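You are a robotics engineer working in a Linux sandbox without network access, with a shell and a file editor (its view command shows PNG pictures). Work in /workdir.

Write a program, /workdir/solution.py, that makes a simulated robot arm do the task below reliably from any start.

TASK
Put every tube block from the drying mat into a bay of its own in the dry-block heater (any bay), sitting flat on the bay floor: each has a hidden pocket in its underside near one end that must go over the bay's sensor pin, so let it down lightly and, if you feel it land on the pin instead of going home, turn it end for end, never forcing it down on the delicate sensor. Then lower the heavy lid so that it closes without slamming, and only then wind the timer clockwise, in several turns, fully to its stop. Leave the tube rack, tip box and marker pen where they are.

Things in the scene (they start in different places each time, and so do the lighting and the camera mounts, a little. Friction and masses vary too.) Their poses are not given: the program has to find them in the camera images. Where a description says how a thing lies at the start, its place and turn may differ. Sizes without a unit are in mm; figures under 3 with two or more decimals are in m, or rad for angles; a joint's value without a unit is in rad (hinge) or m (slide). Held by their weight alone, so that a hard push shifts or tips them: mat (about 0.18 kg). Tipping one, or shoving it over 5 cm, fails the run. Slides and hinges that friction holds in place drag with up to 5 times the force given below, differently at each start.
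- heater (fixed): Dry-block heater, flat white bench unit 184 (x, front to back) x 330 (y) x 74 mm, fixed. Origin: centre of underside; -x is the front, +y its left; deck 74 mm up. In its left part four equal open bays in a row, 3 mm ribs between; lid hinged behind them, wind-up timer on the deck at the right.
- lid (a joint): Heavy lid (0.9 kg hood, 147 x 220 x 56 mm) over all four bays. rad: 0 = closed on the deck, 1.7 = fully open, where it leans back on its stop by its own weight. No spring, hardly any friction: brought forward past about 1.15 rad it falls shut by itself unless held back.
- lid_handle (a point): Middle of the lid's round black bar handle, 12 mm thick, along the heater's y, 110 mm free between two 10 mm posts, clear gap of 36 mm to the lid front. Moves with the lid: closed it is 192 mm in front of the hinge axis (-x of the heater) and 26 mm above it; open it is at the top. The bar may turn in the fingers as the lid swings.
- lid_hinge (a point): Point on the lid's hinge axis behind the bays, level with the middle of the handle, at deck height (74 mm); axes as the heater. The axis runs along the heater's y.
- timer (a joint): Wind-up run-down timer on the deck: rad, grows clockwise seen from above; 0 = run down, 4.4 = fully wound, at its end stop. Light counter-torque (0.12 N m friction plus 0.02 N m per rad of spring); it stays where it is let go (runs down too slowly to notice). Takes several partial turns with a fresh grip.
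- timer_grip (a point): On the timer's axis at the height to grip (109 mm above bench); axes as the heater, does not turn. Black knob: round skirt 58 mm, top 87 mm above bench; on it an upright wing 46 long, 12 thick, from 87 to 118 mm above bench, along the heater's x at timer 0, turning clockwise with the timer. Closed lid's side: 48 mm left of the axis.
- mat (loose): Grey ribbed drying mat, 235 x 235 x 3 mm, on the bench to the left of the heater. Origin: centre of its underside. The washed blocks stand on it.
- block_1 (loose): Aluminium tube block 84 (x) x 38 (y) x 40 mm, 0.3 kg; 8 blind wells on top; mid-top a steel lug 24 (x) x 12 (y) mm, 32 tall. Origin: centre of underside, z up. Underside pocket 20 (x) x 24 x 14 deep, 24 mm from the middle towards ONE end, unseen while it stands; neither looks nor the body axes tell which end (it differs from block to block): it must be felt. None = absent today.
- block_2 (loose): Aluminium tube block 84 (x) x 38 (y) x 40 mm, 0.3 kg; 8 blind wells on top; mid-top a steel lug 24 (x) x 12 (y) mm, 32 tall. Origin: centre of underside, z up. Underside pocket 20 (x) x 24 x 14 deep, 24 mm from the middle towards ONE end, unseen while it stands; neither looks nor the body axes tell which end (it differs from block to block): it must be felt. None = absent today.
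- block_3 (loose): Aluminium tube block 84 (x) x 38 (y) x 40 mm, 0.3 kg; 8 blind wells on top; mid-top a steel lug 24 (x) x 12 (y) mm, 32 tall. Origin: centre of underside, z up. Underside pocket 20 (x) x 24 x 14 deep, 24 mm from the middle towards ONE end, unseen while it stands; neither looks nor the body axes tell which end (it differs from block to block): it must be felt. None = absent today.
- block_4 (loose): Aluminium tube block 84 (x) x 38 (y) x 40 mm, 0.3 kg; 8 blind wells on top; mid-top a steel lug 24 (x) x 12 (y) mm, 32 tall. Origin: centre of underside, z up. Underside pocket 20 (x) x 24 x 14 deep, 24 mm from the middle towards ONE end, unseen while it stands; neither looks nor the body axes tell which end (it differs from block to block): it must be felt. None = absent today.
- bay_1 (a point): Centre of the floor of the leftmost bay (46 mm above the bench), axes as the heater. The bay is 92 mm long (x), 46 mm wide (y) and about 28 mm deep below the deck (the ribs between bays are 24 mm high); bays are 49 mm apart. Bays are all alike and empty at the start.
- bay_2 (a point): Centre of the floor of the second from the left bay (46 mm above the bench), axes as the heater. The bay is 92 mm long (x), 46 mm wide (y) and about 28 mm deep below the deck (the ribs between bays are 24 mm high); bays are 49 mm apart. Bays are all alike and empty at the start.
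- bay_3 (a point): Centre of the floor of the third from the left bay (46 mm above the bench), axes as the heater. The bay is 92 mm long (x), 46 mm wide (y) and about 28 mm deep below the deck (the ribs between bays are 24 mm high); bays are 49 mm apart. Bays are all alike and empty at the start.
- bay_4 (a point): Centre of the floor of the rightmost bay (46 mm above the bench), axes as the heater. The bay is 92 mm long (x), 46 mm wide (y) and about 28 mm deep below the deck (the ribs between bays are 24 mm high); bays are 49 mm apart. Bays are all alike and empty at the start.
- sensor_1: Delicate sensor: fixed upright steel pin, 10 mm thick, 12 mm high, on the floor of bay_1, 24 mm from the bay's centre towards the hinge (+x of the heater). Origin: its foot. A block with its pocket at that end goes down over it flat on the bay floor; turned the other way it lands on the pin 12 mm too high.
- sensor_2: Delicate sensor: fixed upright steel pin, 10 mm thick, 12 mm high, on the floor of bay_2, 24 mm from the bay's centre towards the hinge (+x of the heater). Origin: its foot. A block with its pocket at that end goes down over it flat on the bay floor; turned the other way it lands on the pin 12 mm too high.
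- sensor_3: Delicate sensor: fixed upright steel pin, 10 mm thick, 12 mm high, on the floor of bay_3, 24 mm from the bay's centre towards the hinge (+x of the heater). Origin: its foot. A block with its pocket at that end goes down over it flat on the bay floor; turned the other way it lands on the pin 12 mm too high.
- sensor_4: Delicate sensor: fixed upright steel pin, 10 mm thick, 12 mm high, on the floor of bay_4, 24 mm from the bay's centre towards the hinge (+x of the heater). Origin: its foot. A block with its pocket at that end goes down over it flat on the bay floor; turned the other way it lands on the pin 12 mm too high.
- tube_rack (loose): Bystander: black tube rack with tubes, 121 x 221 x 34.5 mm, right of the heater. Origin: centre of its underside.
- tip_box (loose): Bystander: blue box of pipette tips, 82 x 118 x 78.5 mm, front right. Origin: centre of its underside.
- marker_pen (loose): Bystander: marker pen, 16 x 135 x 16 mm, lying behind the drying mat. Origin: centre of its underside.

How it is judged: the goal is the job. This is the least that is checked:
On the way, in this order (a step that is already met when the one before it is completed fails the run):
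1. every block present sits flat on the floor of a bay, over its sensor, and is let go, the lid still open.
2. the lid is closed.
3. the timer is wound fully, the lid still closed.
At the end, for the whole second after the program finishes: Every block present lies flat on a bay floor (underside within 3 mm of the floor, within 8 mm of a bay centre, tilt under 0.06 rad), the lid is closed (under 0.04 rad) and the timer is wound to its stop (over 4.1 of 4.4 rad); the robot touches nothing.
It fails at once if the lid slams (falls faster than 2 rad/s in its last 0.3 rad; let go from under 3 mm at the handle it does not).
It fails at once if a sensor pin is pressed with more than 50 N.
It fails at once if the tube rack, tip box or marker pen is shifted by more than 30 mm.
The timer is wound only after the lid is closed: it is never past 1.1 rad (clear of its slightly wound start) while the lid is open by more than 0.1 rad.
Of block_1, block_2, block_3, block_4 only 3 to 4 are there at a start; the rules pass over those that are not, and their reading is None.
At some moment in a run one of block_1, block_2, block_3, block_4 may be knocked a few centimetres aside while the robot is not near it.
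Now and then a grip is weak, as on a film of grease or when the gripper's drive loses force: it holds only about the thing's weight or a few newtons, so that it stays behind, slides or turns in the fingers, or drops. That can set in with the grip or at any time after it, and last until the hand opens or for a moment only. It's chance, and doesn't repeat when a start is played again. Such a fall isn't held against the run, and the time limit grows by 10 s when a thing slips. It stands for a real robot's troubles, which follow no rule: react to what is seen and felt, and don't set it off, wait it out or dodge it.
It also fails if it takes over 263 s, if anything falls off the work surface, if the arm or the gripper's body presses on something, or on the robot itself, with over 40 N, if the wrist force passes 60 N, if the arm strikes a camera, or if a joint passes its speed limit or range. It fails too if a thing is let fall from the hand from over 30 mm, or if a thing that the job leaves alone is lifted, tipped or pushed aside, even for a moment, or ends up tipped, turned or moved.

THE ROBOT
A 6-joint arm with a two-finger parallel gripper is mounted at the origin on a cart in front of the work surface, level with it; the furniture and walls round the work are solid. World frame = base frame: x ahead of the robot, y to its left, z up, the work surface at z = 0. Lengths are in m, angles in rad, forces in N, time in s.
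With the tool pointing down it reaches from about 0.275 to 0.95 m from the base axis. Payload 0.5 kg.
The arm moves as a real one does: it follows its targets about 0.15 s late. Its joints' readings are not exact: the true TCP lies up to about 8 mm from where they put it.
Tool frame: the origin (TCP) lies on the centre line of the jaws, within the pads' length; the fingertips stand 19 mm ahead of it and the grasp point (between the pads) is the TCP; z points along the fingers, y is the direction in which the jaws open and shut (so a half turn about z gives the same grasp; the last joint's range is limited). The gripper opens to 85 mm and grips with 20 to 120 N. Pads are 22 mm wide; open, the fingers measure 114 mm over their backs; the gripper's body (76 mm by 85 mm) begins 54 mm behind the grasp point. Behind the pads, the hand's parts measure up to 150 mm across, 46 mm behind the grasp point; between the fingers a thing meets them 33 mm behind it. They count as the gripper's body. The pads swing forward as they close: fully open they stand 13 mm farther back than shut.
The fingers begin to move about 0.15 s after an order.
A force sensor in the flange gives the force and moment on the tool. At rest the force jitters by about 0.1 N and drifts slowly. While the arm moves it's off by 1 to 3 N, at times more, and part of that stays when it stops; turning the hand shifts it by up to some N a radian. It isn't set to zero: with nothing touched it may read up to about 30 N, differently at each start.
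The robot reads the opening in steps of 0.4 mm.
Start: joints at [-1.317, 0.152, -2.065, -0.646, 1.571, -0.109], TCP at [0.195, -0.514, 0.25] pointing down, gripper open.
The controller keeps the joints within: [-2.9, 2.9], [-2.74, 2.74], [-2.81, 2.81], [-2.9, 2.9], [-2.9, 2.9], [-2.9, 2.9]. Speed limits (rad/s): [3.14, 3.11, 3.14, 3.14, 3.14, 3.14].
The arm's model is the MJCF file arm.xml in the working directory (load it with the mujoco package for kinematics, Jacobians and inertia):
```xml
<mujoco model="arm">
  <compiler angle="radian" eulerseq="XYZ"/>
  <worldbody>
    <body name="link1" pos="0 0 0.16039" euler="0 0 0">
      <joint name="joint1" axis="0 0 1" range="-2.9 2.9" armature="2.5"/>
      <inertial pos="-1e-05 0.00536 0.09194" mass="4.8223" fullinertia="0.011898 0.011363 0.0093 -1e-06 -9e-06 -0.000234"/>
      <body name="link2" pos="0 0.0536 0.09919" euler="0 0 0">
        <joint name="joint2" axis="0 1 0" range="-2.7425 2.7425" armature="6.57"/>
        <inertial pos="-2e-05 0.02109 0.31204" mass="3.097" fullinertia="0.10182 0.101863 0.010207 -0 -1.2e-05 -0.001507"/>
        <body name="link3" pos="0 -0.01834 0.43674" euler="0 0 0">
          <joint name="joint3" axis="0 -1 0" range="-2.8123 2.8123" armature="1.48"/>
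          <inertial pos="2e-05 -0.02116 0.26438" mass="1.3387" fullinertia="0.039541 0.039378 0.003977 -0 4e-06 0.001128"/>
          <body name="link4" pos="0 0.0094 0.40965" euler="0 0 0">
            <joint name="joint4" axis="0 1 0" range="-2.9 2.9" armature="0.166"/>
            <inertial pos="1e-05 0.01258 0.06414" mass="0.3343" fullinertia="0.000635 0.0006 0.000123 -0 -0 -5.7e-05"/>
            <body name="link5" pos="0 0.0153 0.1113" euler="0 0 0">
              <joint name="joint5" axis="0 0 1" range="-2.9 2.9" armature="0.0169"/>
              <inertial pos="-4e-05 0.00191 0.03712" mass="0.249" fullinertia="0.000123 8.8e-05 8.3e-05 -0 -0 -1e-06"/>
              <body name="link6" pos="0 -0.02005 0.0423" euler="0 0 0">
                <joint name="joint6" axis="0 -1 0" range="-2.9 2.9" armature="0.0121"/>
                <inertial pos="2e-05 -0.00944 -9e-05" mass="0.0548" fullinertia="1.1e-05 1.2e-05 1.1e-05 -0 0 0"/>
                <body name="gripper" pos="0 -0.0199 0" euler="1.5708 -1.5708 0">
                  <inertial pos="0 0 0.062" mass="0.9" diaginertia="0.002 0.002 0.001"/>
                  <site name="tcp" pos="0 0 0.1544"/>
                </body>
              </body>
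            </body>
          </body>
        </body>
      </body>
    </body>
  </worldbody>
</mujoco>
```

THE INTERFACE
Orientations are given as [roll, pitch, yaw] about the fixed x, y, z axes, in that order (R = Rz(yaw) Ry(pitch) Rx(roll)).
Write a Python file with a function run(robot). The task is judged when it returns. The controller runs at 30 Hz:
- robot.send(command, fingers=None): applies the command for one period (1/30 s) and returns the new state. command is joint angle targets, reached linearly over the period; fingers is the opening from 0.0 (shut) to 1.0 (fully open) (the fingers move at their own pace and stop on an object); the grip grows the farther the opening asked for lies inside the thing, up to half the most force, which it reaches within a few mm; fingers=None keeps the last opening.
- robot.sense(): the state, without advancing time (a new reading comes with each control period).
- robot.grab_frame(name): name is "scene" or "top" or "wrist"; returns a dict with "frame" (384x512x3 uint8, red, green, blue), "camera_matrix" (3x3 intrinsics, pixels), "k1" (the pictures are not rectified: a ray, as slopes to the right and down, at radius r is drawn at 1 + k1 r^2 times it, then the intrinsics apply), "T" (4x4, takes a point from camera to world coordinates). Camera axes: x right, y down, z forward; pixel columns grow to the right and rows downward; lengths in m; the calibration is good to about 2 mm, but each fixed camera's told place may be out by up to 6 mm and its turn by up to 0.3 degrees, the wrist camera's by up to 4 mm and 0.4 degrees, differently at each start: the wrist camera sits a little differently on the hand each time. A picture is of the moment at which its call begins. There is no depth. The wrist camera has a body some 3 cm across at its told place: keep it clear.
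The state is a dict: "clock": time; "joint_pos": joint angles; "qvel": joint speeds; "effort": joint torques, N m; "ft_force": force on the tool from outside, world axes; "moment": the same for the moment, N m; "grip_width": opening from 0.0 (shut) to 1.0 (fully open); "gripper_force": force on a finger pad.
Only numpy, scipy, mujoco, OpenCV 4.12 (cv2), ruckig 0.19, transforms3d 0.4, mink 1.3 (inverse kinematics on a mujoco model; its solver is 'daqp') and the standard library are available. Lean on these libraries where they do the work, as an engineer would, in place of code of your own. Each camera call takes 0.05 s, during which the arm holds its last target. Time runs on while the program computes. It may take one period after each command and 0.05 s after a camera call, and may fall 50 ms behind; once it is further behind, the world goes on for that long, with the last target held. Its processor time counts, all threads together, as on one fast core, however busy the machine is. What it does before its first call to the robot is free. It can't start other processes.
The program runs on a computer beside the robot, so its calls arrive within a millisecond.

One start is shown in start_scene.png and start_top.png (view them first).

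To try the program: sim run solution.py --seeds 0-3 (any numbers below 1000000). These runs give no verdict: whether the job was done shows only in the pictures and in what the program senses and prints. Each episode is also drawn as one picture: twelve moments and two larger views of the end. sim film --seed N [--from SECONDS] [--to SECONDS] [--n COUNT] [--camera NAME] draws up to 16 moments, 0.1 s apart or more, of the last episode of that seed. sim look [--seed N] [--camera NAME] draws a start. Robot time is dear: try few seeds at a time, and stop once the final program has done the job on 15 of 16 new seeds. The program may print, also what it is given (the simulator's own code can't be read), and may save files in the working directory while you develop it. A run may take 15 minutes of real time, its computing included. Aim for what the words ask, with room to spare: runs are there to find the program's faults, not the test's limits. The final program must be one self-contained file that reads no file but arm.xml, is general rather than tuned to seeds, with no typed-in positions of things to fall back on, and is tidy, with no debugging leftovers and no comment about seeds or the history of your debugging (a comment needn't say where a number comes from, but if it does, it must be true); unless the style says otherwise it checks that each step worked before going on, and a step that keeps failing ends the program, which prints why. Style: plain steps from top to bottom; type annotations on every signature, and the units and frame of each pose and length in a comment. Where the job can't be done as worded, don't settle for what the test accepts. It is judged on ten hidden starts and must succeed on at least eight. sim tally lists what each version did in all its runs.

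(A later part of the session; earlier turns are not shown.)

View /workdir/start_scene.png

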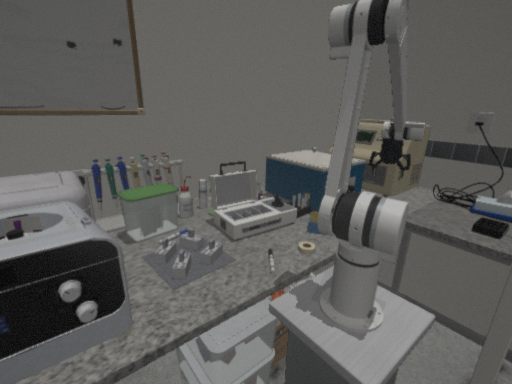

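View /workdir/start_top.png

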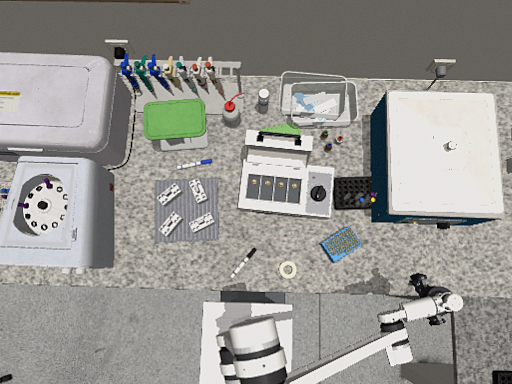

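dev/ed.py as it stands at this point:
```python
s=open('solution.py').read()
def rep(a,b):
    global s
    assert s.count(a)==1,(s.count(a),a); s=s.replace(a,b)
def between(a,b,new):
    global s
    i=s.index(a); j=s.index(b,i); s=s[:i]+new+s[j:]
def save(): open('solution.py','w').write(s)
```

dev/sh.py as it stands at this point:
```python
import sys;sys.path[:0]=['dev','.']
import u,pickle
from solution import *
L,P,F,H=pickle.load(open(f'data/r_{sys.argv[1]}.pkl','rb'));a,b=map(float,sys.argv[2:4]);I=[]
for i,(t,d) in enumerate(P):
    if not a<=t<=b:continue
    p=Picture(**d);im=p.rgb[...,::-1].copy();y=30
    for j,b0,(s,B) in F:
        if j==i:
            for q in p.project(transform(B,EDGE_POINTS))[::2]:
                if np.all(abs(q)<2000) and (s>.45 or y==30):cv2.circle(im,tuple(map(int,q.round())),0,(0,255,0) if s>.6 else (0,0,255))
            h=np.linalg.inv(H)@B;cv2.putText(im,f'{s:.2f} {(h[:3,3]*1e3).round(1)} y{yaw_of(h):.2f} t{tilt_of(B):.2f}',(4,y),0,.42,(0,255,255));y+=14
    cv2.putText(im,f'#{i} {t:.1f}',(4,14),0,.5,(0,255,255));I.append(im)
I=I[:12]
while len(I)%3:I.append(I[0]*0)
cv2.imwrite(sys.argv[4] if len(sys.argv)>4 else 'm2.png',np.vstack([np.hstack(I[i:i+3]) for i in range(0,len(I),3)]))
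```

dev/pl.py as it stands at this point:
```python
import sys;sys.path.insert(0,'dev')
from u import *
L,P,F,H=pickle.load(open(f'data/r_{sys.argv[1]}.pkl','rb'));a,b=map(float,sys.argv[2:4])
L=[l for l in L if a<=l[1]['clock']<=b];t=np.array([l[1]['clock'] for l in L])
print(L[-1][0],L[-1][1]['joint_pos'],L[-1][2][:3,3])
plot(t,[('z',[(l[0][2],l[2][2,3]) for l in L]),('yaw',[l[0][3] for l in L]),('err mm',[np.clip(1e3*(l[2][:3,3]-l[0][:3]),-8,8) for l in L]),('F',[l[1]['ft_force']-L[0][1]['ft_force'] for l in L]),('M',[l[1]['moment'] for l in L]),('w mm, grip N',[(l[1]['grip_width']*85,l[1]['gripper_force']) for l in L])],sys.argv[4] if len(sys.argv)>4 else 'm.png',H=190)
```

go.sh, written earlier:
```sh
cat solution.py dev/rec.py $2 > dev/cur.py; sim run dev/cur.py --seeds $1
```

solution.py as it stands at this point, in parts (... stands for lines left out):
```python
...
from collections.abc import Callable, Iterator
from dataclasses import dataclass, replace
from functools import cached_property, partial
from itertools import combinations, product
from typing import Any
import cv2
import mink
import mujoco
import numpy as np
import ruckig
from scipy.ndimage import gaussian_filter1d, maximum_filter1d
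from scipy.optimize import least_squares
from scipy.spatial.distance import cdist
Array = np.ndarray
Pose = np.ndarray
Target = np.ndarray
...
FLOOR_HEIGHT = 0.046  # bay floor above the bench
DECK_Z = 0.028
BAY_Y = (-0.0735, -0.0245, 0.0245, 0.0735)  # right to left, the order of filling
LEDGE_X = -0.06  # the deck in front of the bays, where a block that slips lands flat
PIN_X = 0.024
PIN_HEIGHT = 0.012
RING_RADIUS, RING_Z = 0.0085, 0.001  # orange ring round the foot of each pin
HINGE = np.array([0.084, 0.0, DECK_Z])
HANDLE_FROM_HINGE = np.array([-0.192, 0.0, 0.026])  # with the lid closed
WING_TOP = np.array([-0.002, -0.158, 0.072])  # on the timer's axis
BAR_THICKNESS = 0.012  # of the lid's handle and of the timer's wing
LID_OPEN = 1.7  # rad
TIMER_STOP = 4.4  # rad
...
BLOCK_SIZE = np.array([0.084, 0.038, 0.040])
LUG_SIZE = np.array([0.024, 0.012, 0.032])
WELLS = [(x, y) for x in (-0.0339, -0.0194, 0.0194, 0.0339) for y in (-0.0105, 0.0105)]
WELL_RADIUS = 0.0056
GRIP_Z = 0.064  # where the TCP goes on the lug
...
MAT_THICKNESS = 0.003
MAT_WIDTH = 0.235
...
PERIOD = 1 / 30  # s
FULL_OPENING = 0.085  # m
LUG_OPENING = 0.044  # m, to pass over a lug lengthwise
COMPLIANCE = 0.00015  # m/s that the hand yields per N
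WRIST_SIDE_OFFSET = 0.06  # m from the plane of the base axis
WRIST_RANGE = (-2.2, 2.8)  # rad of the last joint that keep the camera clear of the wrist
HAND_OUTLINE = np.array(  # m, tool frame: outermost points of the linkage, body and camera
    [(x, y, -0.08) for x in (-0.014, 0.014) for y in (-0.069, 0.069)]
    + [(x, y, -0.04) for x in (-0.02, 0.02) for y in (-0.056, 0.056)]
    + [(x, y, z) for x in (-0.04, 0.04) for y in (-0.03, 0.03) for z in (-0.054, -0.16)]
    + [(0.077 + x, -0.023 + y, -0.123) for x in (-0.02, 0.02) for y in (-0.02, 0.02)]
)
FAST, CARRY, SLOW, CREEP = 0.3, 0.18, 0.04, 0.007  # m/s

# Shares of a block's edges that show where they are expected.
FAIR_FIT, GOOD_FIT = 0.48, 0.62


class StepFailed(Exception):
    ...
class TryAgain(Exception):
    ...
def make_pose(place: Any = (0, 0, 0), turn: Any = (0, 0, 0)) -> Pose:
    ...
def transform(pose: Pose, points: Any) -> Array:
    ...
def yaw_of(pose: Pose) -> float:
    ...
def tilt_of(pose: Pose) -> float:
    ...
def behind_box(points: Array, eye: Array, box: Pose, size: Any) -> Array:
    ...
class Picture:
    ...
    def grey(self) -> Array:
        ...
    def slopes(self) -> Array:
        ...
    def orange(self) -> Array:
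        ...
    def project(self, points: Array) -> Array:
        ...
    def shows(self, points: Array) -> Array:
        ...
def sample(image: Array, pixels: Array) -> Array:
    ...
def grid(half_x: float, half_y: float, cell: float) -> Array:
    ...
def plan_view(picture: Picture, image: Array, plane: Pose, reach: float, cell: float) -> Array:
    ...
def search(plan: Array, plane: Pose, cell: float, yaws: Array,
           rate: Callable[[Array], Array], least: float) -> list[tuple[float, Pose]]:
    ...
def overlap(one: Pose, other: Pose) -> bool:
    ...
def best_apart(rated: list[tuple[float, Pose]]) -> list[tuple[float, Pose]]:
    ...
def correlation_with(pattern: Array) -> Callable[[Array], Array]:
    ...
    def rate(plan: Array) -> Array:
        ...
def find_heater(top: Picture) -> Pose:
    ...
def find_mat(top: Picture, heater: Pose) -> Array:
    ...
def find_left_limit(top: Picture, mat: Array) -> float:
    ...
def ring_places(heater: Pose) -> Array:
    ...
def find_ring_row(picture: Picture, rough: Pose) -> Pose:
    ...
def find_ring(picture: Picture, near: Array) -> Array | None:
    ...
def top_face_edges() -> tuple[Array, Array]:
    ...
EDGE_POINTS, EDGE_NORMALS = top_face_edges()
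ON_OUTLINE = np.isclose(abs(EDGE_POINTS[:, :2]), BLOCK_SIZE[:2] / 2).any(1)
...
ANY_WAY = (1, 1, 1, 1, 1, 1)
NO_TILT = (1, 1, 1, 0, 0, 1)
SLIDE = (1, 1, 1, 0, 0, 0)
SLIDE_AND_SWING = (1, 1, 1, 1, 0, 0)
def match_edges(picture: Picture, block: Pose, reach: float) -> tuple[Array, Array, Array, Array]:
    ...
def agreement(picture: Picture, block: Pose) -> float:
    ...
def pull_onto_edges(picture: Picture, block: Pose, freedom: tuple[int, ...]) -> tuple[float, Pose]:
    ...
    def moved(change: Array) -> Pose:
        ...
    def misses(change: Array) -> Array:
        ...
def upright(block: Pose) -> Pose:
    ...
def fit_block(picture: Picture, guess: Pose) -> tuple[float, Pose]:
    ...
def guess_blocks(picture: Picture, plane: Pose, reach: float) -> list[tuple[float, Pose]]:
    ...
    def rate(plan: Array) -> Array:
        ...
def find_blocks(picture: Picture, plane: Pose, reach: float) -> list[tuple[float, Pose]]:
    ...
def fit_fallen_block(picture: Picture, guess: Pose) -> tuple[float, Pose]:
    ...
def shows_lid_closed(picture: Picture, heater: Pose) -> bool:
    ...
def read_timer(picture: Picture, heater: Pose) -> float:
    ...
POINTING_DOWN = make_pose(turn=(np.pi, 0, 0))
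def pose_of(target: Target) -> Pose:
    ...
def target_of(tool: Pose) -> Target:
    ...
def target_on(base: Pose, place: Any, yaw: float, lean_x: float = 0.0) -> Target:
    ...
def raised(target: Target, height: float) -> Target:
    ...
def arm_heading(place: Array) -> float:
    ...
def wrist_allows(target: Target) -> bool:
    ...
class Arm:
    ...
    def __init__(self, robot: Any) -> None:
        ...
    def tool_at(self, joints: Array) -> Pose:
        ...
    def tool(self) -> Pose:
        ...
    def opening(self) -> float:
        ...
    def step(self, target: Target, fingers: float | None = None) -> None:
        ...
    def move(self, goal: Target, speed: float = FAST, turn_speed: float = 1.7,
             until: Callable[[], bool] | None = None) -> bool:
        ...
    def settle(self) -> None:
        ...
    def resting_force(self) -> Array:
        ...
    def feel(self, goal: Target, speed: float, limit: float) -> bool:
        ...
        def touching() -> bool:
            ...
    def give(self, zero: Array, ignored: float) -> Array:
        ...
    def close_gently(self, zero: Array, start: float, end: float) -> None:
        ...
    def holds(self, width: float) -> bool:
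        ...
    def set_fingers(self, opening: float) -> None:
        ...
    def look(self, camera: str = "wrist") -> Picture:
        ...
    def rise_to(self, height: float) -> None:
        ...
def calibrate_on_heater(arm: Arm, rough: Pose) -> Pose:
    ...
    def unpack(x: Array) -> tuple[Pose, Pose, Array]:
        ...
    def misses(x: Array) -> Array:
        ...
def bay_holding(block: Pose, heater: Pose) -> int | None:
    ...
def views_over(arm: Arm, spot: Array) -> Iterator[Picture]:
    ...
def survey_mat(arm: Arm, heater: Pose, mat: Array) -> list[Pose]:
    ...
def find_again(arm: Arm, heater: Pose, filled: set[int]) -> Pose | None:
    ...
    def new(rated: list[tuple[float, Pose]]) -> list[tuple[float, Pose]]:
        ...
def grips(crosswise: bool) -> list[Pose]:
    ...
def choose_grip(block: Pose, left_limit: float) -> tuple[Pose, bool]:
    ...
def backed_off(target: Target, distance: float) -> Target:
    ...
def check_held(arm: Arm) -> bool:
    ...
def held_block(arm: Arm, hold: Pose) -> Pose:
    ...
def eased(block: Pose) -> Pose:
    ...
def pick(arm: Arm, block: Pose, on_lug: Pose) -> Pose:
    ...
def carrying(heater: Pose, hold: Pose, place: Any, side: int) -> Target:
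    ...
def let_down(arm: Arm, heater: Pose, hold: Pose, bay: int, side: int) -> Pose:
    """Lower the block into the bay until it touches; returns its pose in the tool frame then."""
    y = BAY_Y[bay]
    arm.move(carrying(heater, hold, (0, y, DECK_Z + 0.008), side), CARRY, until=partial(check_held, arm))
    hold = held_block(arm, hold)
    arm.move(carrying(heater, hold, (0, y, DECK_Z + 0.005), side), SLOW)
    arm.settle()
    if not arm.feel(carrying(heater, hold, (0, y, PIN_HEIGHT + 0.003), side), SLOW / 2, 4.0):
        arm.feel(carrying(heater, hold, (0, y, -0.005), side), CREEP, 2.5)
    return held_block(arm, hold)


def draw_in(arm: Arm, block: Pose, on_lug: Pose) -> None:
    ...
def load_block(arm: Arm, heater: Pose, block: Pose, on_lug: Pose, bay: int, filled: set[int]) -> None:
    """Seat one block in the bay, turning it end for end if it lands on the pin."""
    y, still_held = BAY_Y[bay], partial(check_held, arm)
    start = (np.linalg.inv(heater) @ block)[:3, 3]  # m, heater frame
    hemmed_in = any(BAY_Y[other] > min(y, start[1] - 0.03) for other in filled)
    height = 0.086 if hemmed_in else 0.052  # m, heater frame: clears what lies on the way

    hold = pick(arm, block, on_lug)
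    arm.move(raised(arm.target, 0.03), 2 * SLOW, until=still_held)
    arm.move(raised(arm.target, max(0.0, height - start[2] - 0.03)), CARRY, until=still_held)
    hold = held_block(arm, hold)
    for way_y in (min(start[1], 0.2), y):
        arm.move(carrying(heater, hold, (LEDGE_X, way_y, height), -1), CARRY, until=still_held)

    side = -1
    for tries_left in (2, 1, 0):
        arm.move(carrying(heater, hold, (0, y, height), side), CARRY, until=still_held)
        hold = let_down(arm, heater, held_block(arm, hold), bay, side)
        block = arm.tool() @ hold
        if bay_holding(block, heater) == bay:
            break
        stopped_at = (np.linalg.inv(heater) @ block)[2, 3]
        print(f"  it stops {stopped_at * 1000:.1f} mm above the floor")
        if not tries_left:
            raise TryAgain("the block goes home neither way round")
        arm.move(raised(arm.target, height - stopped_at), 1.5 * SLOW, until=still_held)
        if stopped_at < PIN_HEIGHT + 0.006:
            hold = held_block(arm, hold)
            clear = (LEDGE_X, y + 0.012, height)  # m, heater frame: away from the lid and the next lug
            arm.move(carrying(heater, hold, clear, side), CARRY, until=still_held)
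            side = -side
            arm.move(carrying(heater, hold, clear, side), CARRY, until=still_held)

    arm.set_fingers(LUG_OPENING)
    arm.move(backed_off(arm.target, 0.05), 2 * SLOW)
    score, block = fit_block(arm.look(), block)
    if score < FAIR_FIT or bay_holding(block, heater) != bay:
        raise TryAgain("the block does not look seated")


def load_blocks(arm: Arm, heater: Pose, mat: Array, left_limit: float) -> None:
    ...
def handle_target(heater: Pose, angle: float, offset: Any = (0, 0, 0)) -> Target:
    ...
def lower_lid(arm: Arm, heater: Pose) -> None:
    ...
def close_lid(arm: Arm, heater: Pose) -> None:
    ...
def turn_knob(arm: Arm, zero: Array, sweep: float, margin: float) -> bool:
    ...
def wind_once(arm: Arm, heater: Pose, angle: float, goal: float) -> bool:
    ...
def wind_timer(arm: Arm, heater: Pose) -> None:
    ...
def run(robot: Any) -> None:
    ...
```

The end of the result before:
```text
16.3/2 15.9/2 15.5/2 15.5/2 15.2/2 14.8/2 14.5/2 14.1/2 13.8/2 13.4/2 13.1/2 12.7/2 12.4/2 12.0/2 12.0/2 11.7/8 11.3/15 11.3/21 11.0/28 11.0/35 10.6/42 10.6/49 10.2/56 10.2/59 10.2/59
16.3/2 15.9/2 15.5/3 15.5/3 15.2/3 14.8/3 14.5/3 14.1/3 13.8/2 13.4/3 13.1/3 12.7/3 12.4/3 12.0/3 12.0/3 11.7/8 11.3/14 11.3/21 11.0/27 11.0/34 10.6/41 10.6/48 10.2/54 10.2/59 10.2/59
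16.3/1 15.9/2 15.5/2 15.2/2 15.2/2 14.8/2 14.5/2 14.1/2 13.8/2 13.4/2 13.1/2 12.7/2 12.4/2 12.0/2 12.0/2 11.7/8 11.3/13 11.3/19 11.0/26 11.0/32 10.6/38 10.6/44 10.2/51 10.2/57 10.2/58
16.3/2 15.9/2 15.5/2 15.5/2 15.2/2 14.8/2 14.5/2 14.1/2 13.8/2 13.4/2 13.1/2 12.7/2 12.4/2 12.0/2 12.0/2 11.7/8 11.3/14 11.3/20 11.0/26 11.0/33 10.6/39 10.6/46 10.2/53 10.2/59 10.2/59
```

```bash
cd /workdir; python - <<'E'
import sys;sys.path.insert(0,'dev')
from ed import *
rep('''    arm.move(carrying(heater, hold, (0, y, DECK_Z + 0.008), side), CARRY, until=partial(check_held, arm))
    hold = held_block(arm, hold)
    arm.move(carrying(heater, hold, (0, y, DECK_Z + 0.005), side), SLOW)
    arm.settle()
''','''    arm.move(carrying(heater, hold, (0, y, DECK_Z + 0.012), side), 2 * SLOW, until=partial(check_held, arm))
    hold = held_block(arm, hold)
    arm.move(carrying(heater, hold, (0, y, DECK_Z + 0.012), side), SLOW)
''')
rep("let_down(arm, heater, held_block(arm, hold), bay, side)","let_down(arm, heater, hold, bay, side)")
rep("0.04, 0.007  # m/s","0.04, 0.009  # m/s")
save()
E
cat > dev/inj.py <<'E'

_I={'k':0,'n':0}
def _hook(arm,t,f):
    H=_A.get('heater')
    if _I['n']>0:
        _I['n']-=1;return 0.0245/0.085 if _I['n'] else 0.0
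    if H is None or _I['k']>=len(_C) or arm.state['gripper_force']<30 or arm.opening()<.02:return f
    x,y,z=(np.linalg.inv(H)@pose_of(t))[:3,3];z-=GRIP_Z
    if _C[_I['k']](x,y,z,t[3]):
        print('  [dev] DROP',_I['k'],round(arm.state['clock'],1));_I['k']+=1;_I['n']=9;return 0.0245/0.085
    return f
_A['hook']=_hook
_C=[lambda x,y,z,a:y<0 and x>-.032, lambda x,y,z,a:y<.1 and abs(x)<.003 and z<.03 and _LOG[-5][0][2]>_LOG[-1][0][2]+.001, lambda x,y,z,a:y<.1 and abs(a+.5)<.1,lambda x,y,z,a:y>.2 and z>.04]
E
time sh go.sh 8 dev/inj.py
```

```text
seed 8: stopped at 273.01 s: out of time (273.01 s, 10.33 s of it while the program computed)
  peaks (forces smoothed over 0.04 s; joint_speed as a share of its limit): {'wrist_N': 20.46, 'joint_speed': 0.62}
  printed:
    heater found; the views agree to 0.09 pixels
      [dev] heater [ 0.5311 -0.0453  0.0513] 0.069 rough err [-1.2 -2.  -5.3] mount [ 0.7 -1.  -0.3] dq [ 0.002  -0.0074] cam [ 0.077 -0.023 -0.123]
      the block is not where it was at 18 s; looking again
      [dev] DROP 0 34.7
      the block slipped out of the fingers at 35 s; looking again
      [dev] DROP 1 51.8
      it stops 18.4 mm above the floor
      it stops 18.2 mm above the floor
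      it stops 18.2 mm above the floor
      the block goes home neither way round at 64 s; looking again
      it stops 12.2 mm above the floor
      [dev] DROP 2 84.5
      the block slipped out of the fingers at 85 s; looking again
      it stops 12.2 mm above the floor
    block seated in bay 4 at 117 s
      the block slipped out of the fingers at 128 s; looking again
      [dev] DROP 3 139.1
      the block slipped out of the fingers at 140 s; looking again
      it stops 12.1 mm above the floor
    block seated in bay 3 at 169 s
      it stops 12.1 mm above the floor
    block seated in bay 2 at 199 s
      it stops 12.1 mm above the floor
    block seated in bay 1 at 230 s
    lid closed at 249 s
    timer at 1.64 rad
    timer at 3.03 rad
    p, SLOW, 6.0):
               ~~~~~~~~^^^^^^^^^^^^^^^^^
      File "/workdir/dev/cur.py", line 575, in feel
        if not self.move(goal, speed, until=touching):
               ~~~~~~~~~^^^^^^^^^^^^^^^^^^^^^^^^^^^^^
      File "/workdir/dev/cur.py", line 546, in move
        self.step(start + change * path.at_time(min(time, path.duration))[0][0] / length)
        ~~~~~~~~~^^^^^^^^^^^^^^^^^^^^^^^^^^^^^^^^^^^^^^^^^^^^^^^^^^^^^^^^^^^^^^^^^^^^^^^^
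      File "/workdir/dev/cur.py", line 1070, in _s
        _step(self,t,fingers);_LOG.append((np.array(t),self.state,self.tool()))
        ~~~~~^^^^^^^^^^^^^^^^
      File "/workdir/dev/cur.py", line 530, in step
        self.state = self.robot.send(self.ordered.q - self.joint_error, fingers=fingers)
                     ~~~~~~~~~~~~~~~^^^^^^^^^^^^^^^^^^^^^^^^^^^^^^^^^^^^^^^^^^^^^^^^^^^^
    Over: ended
    
      [dev] data/r_10584.pkl
seed 8 drawn, picture: /workdir/pics/film_26_8.png
1 run

real	5m31.350s
user	0m0.049s
sys	0m0.012s
```

```bash
cd /workdir; python dev/sh.py 10584 13 53; python dev/sh.py 10584 52 95 m3.png; python dev/pl.py 10584 44 66;  python dev/pl.py 10584 124 129 m4.png; python dev/pl.py 10584 232 272 m5.png; python -c "
import cv2,numpy as np
r=lambda f:(lambda i:np.vstack([i[:190],i[570:760],i[950:]]))(cv2.imread(f))
cv2.imwrite('m.png',np.vstack([r('m.png'),r('m4.png'),r('m5.png')]))"
```

View /workdir/m.png

View /workdir/m2.png

View /workdir/m3.png

```text
[ 0.5366 -0.1188  0.2475 -1.5015  0.     -0.    ] [-0.3271  0.1942 -2.0945 -0.7192  1.5782  1.1744] [ 0.5366 -0.1187  0.2242]
[ 0.4057  0.1659  0.1174 -2.1167 -0.      0.    ] [ 0.2509  0.2879 -2.4615 -1.1771  1.578   2.3676] [0.405  0.1657 0.1049]
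[ 0.5401 -0.203   0.1573  0.181   0.      0.    ] [-0.4639  0.371  -2.0767 -0.8789  1.5782 -0.6448] [ 0.5401 -0.2032  0.1573]
```

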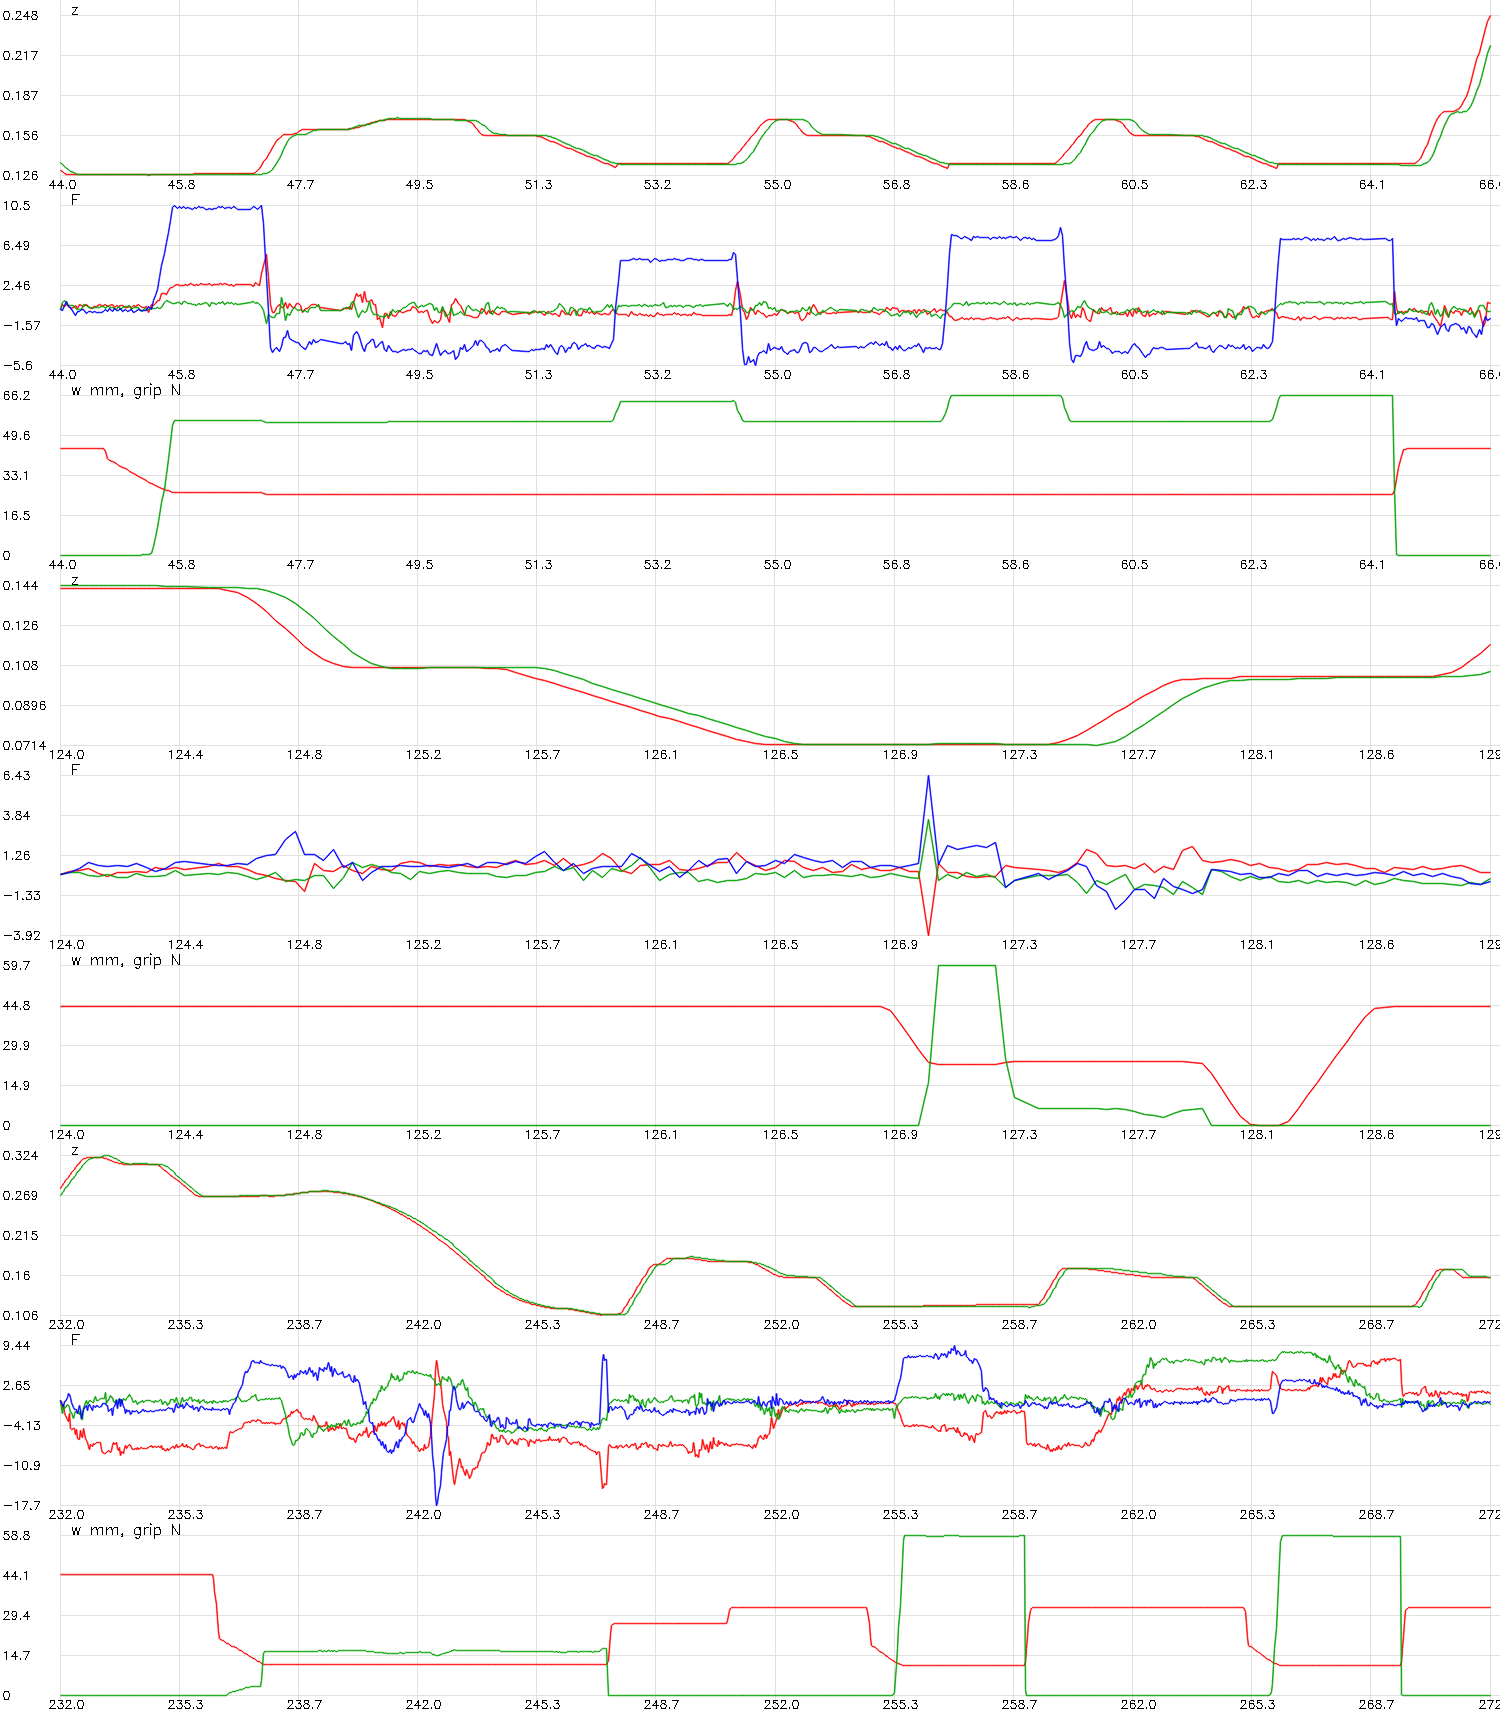

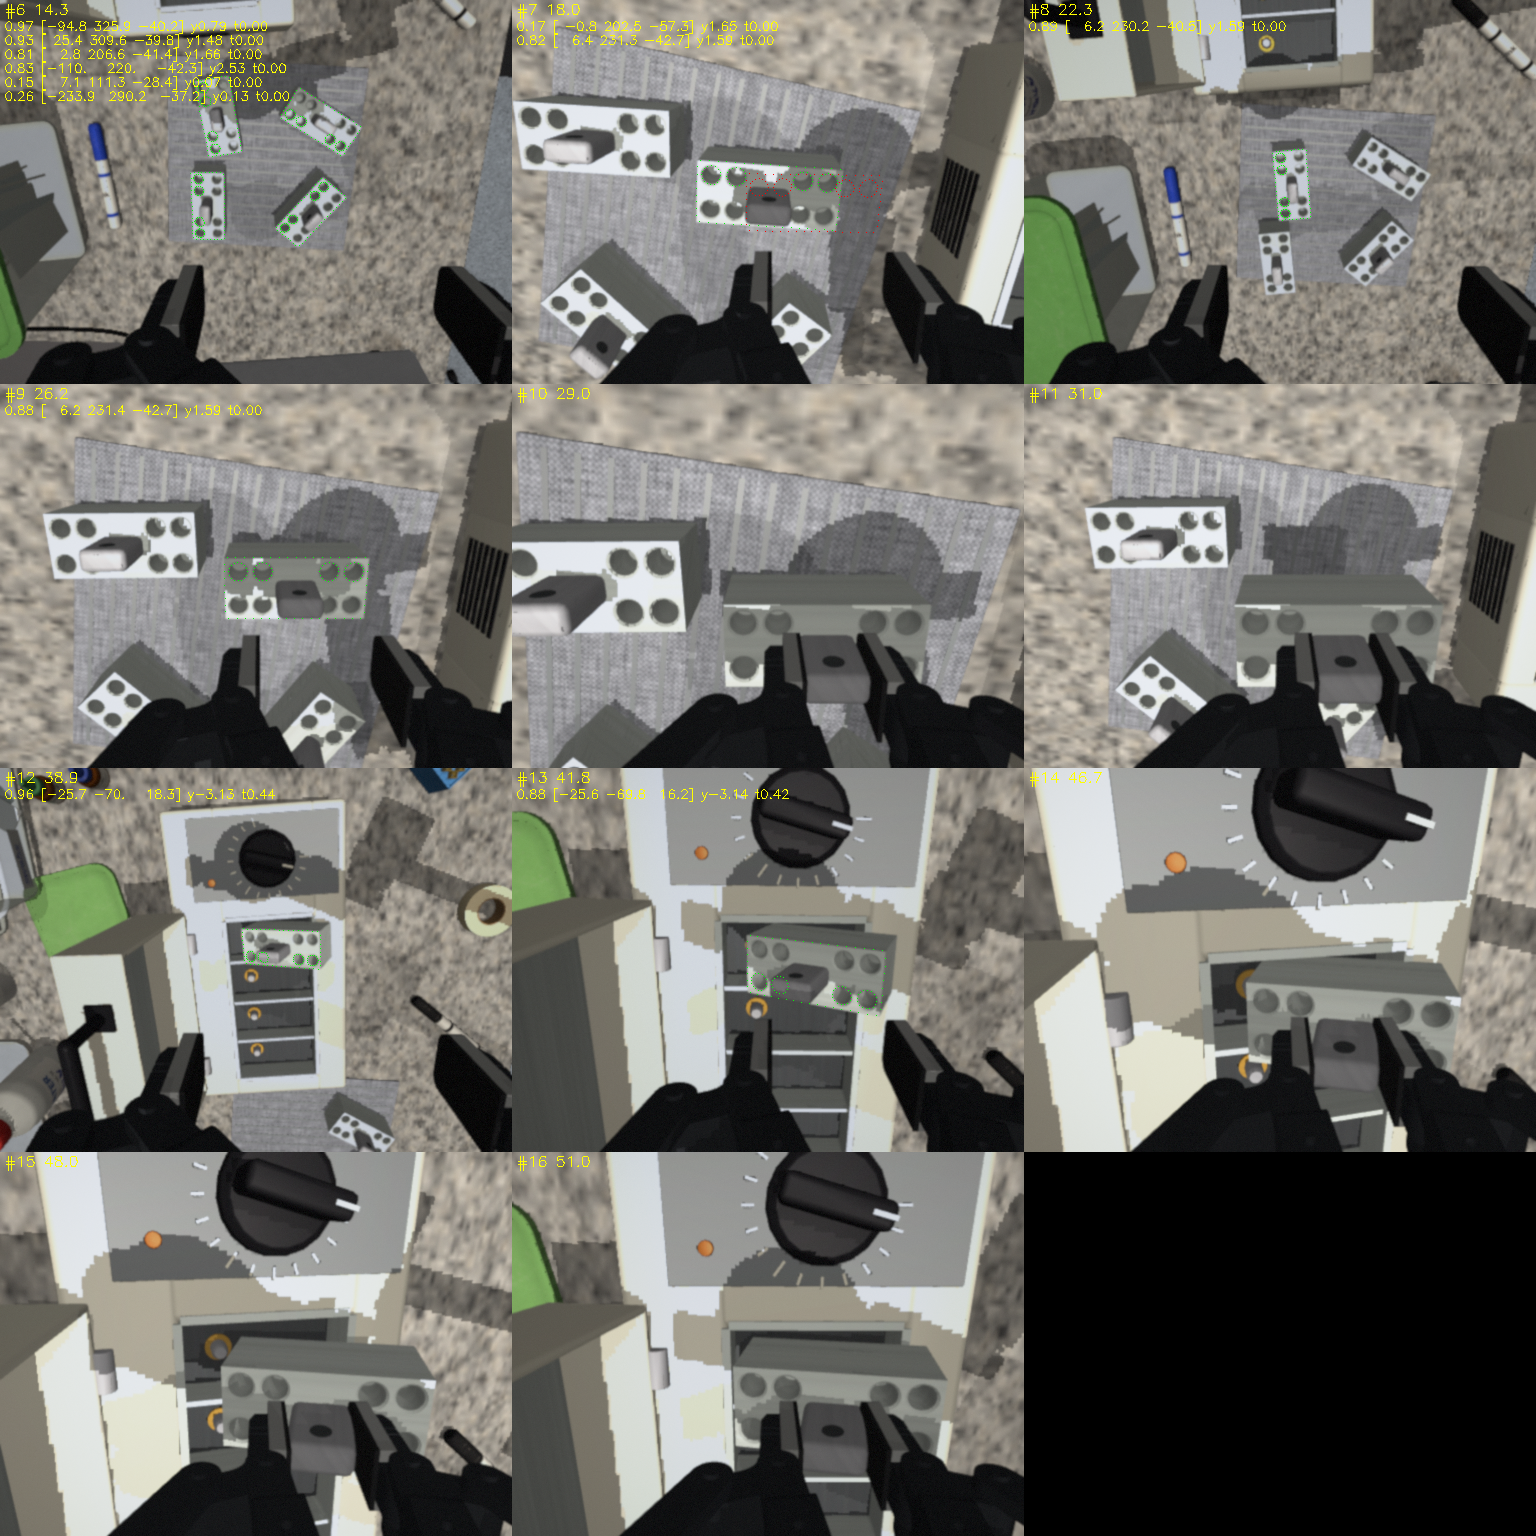

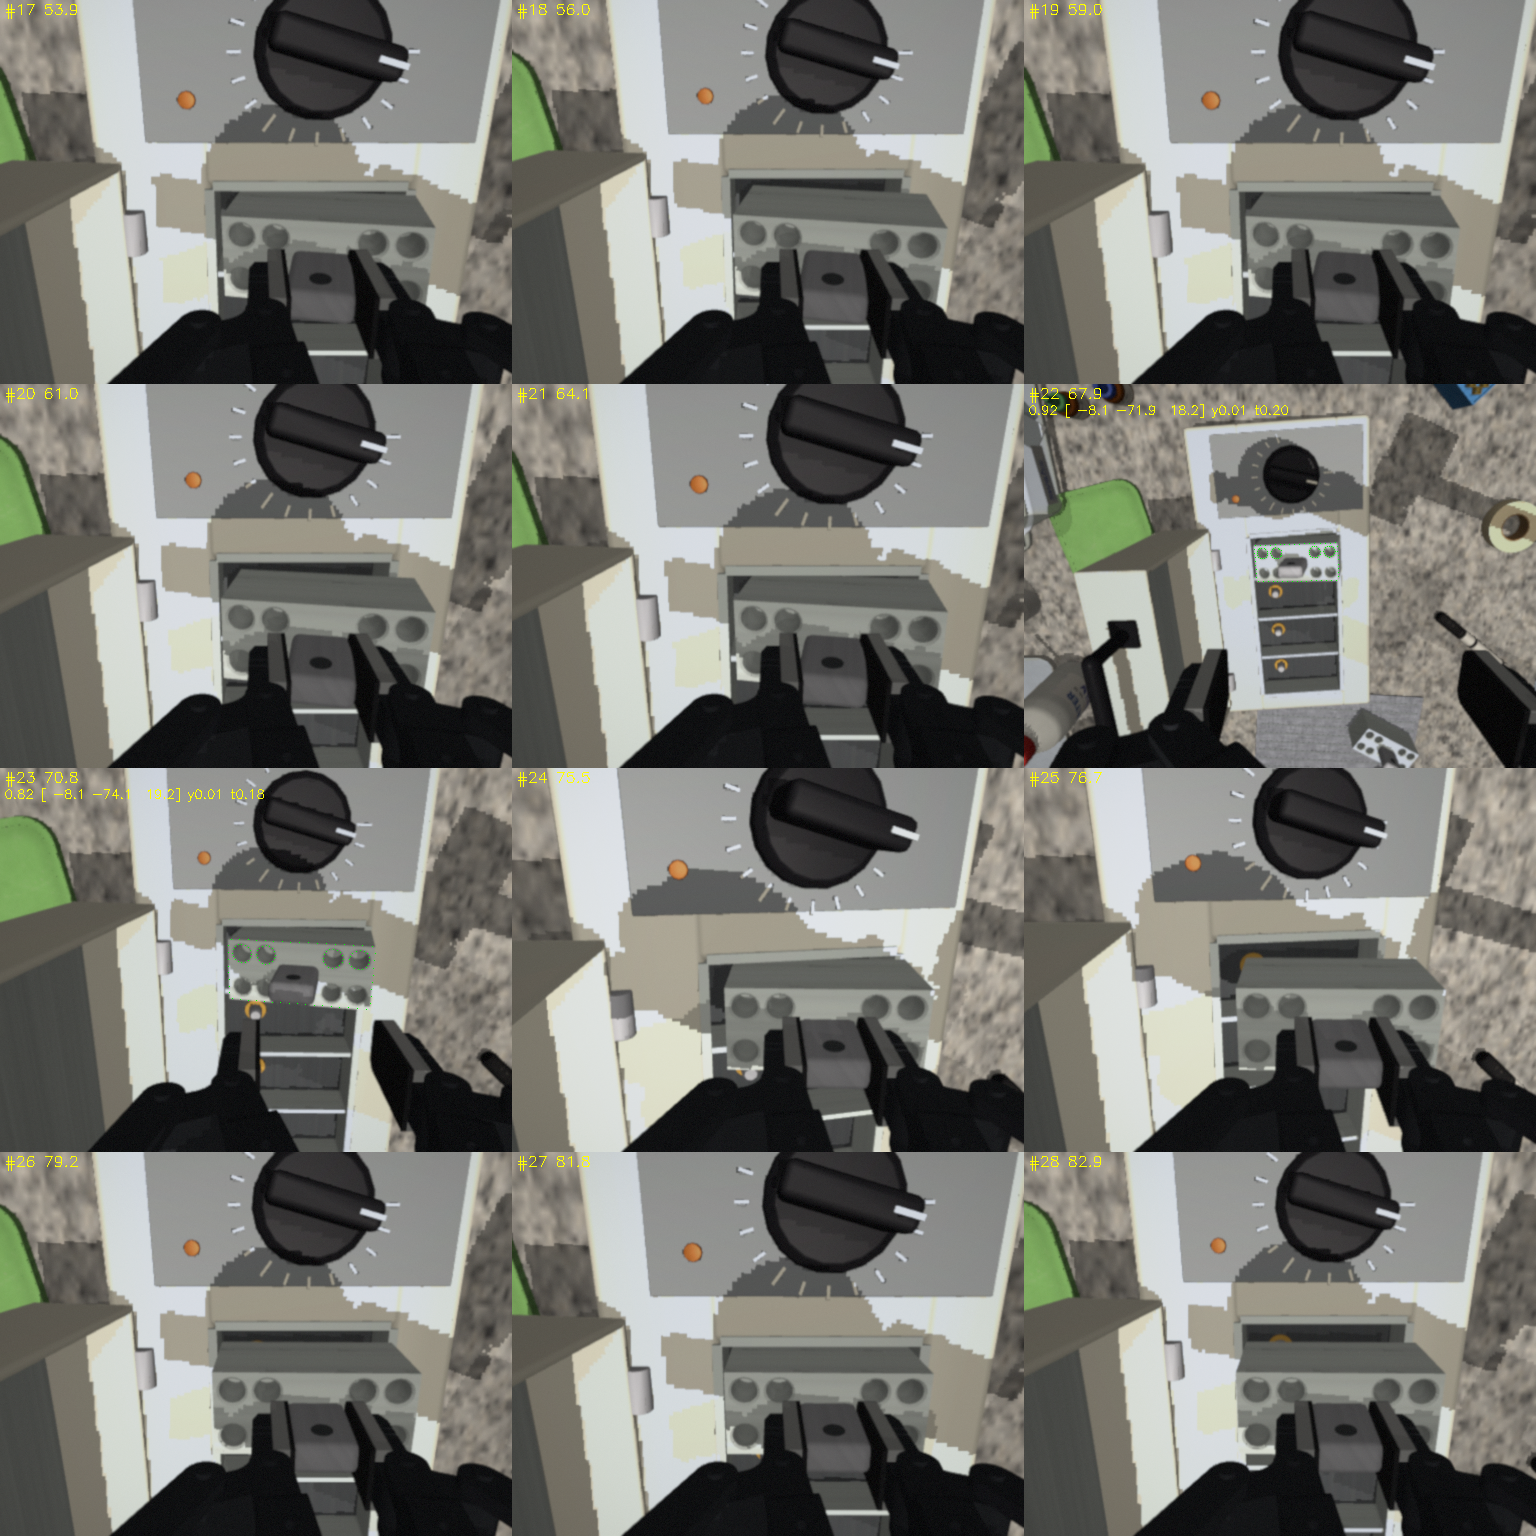

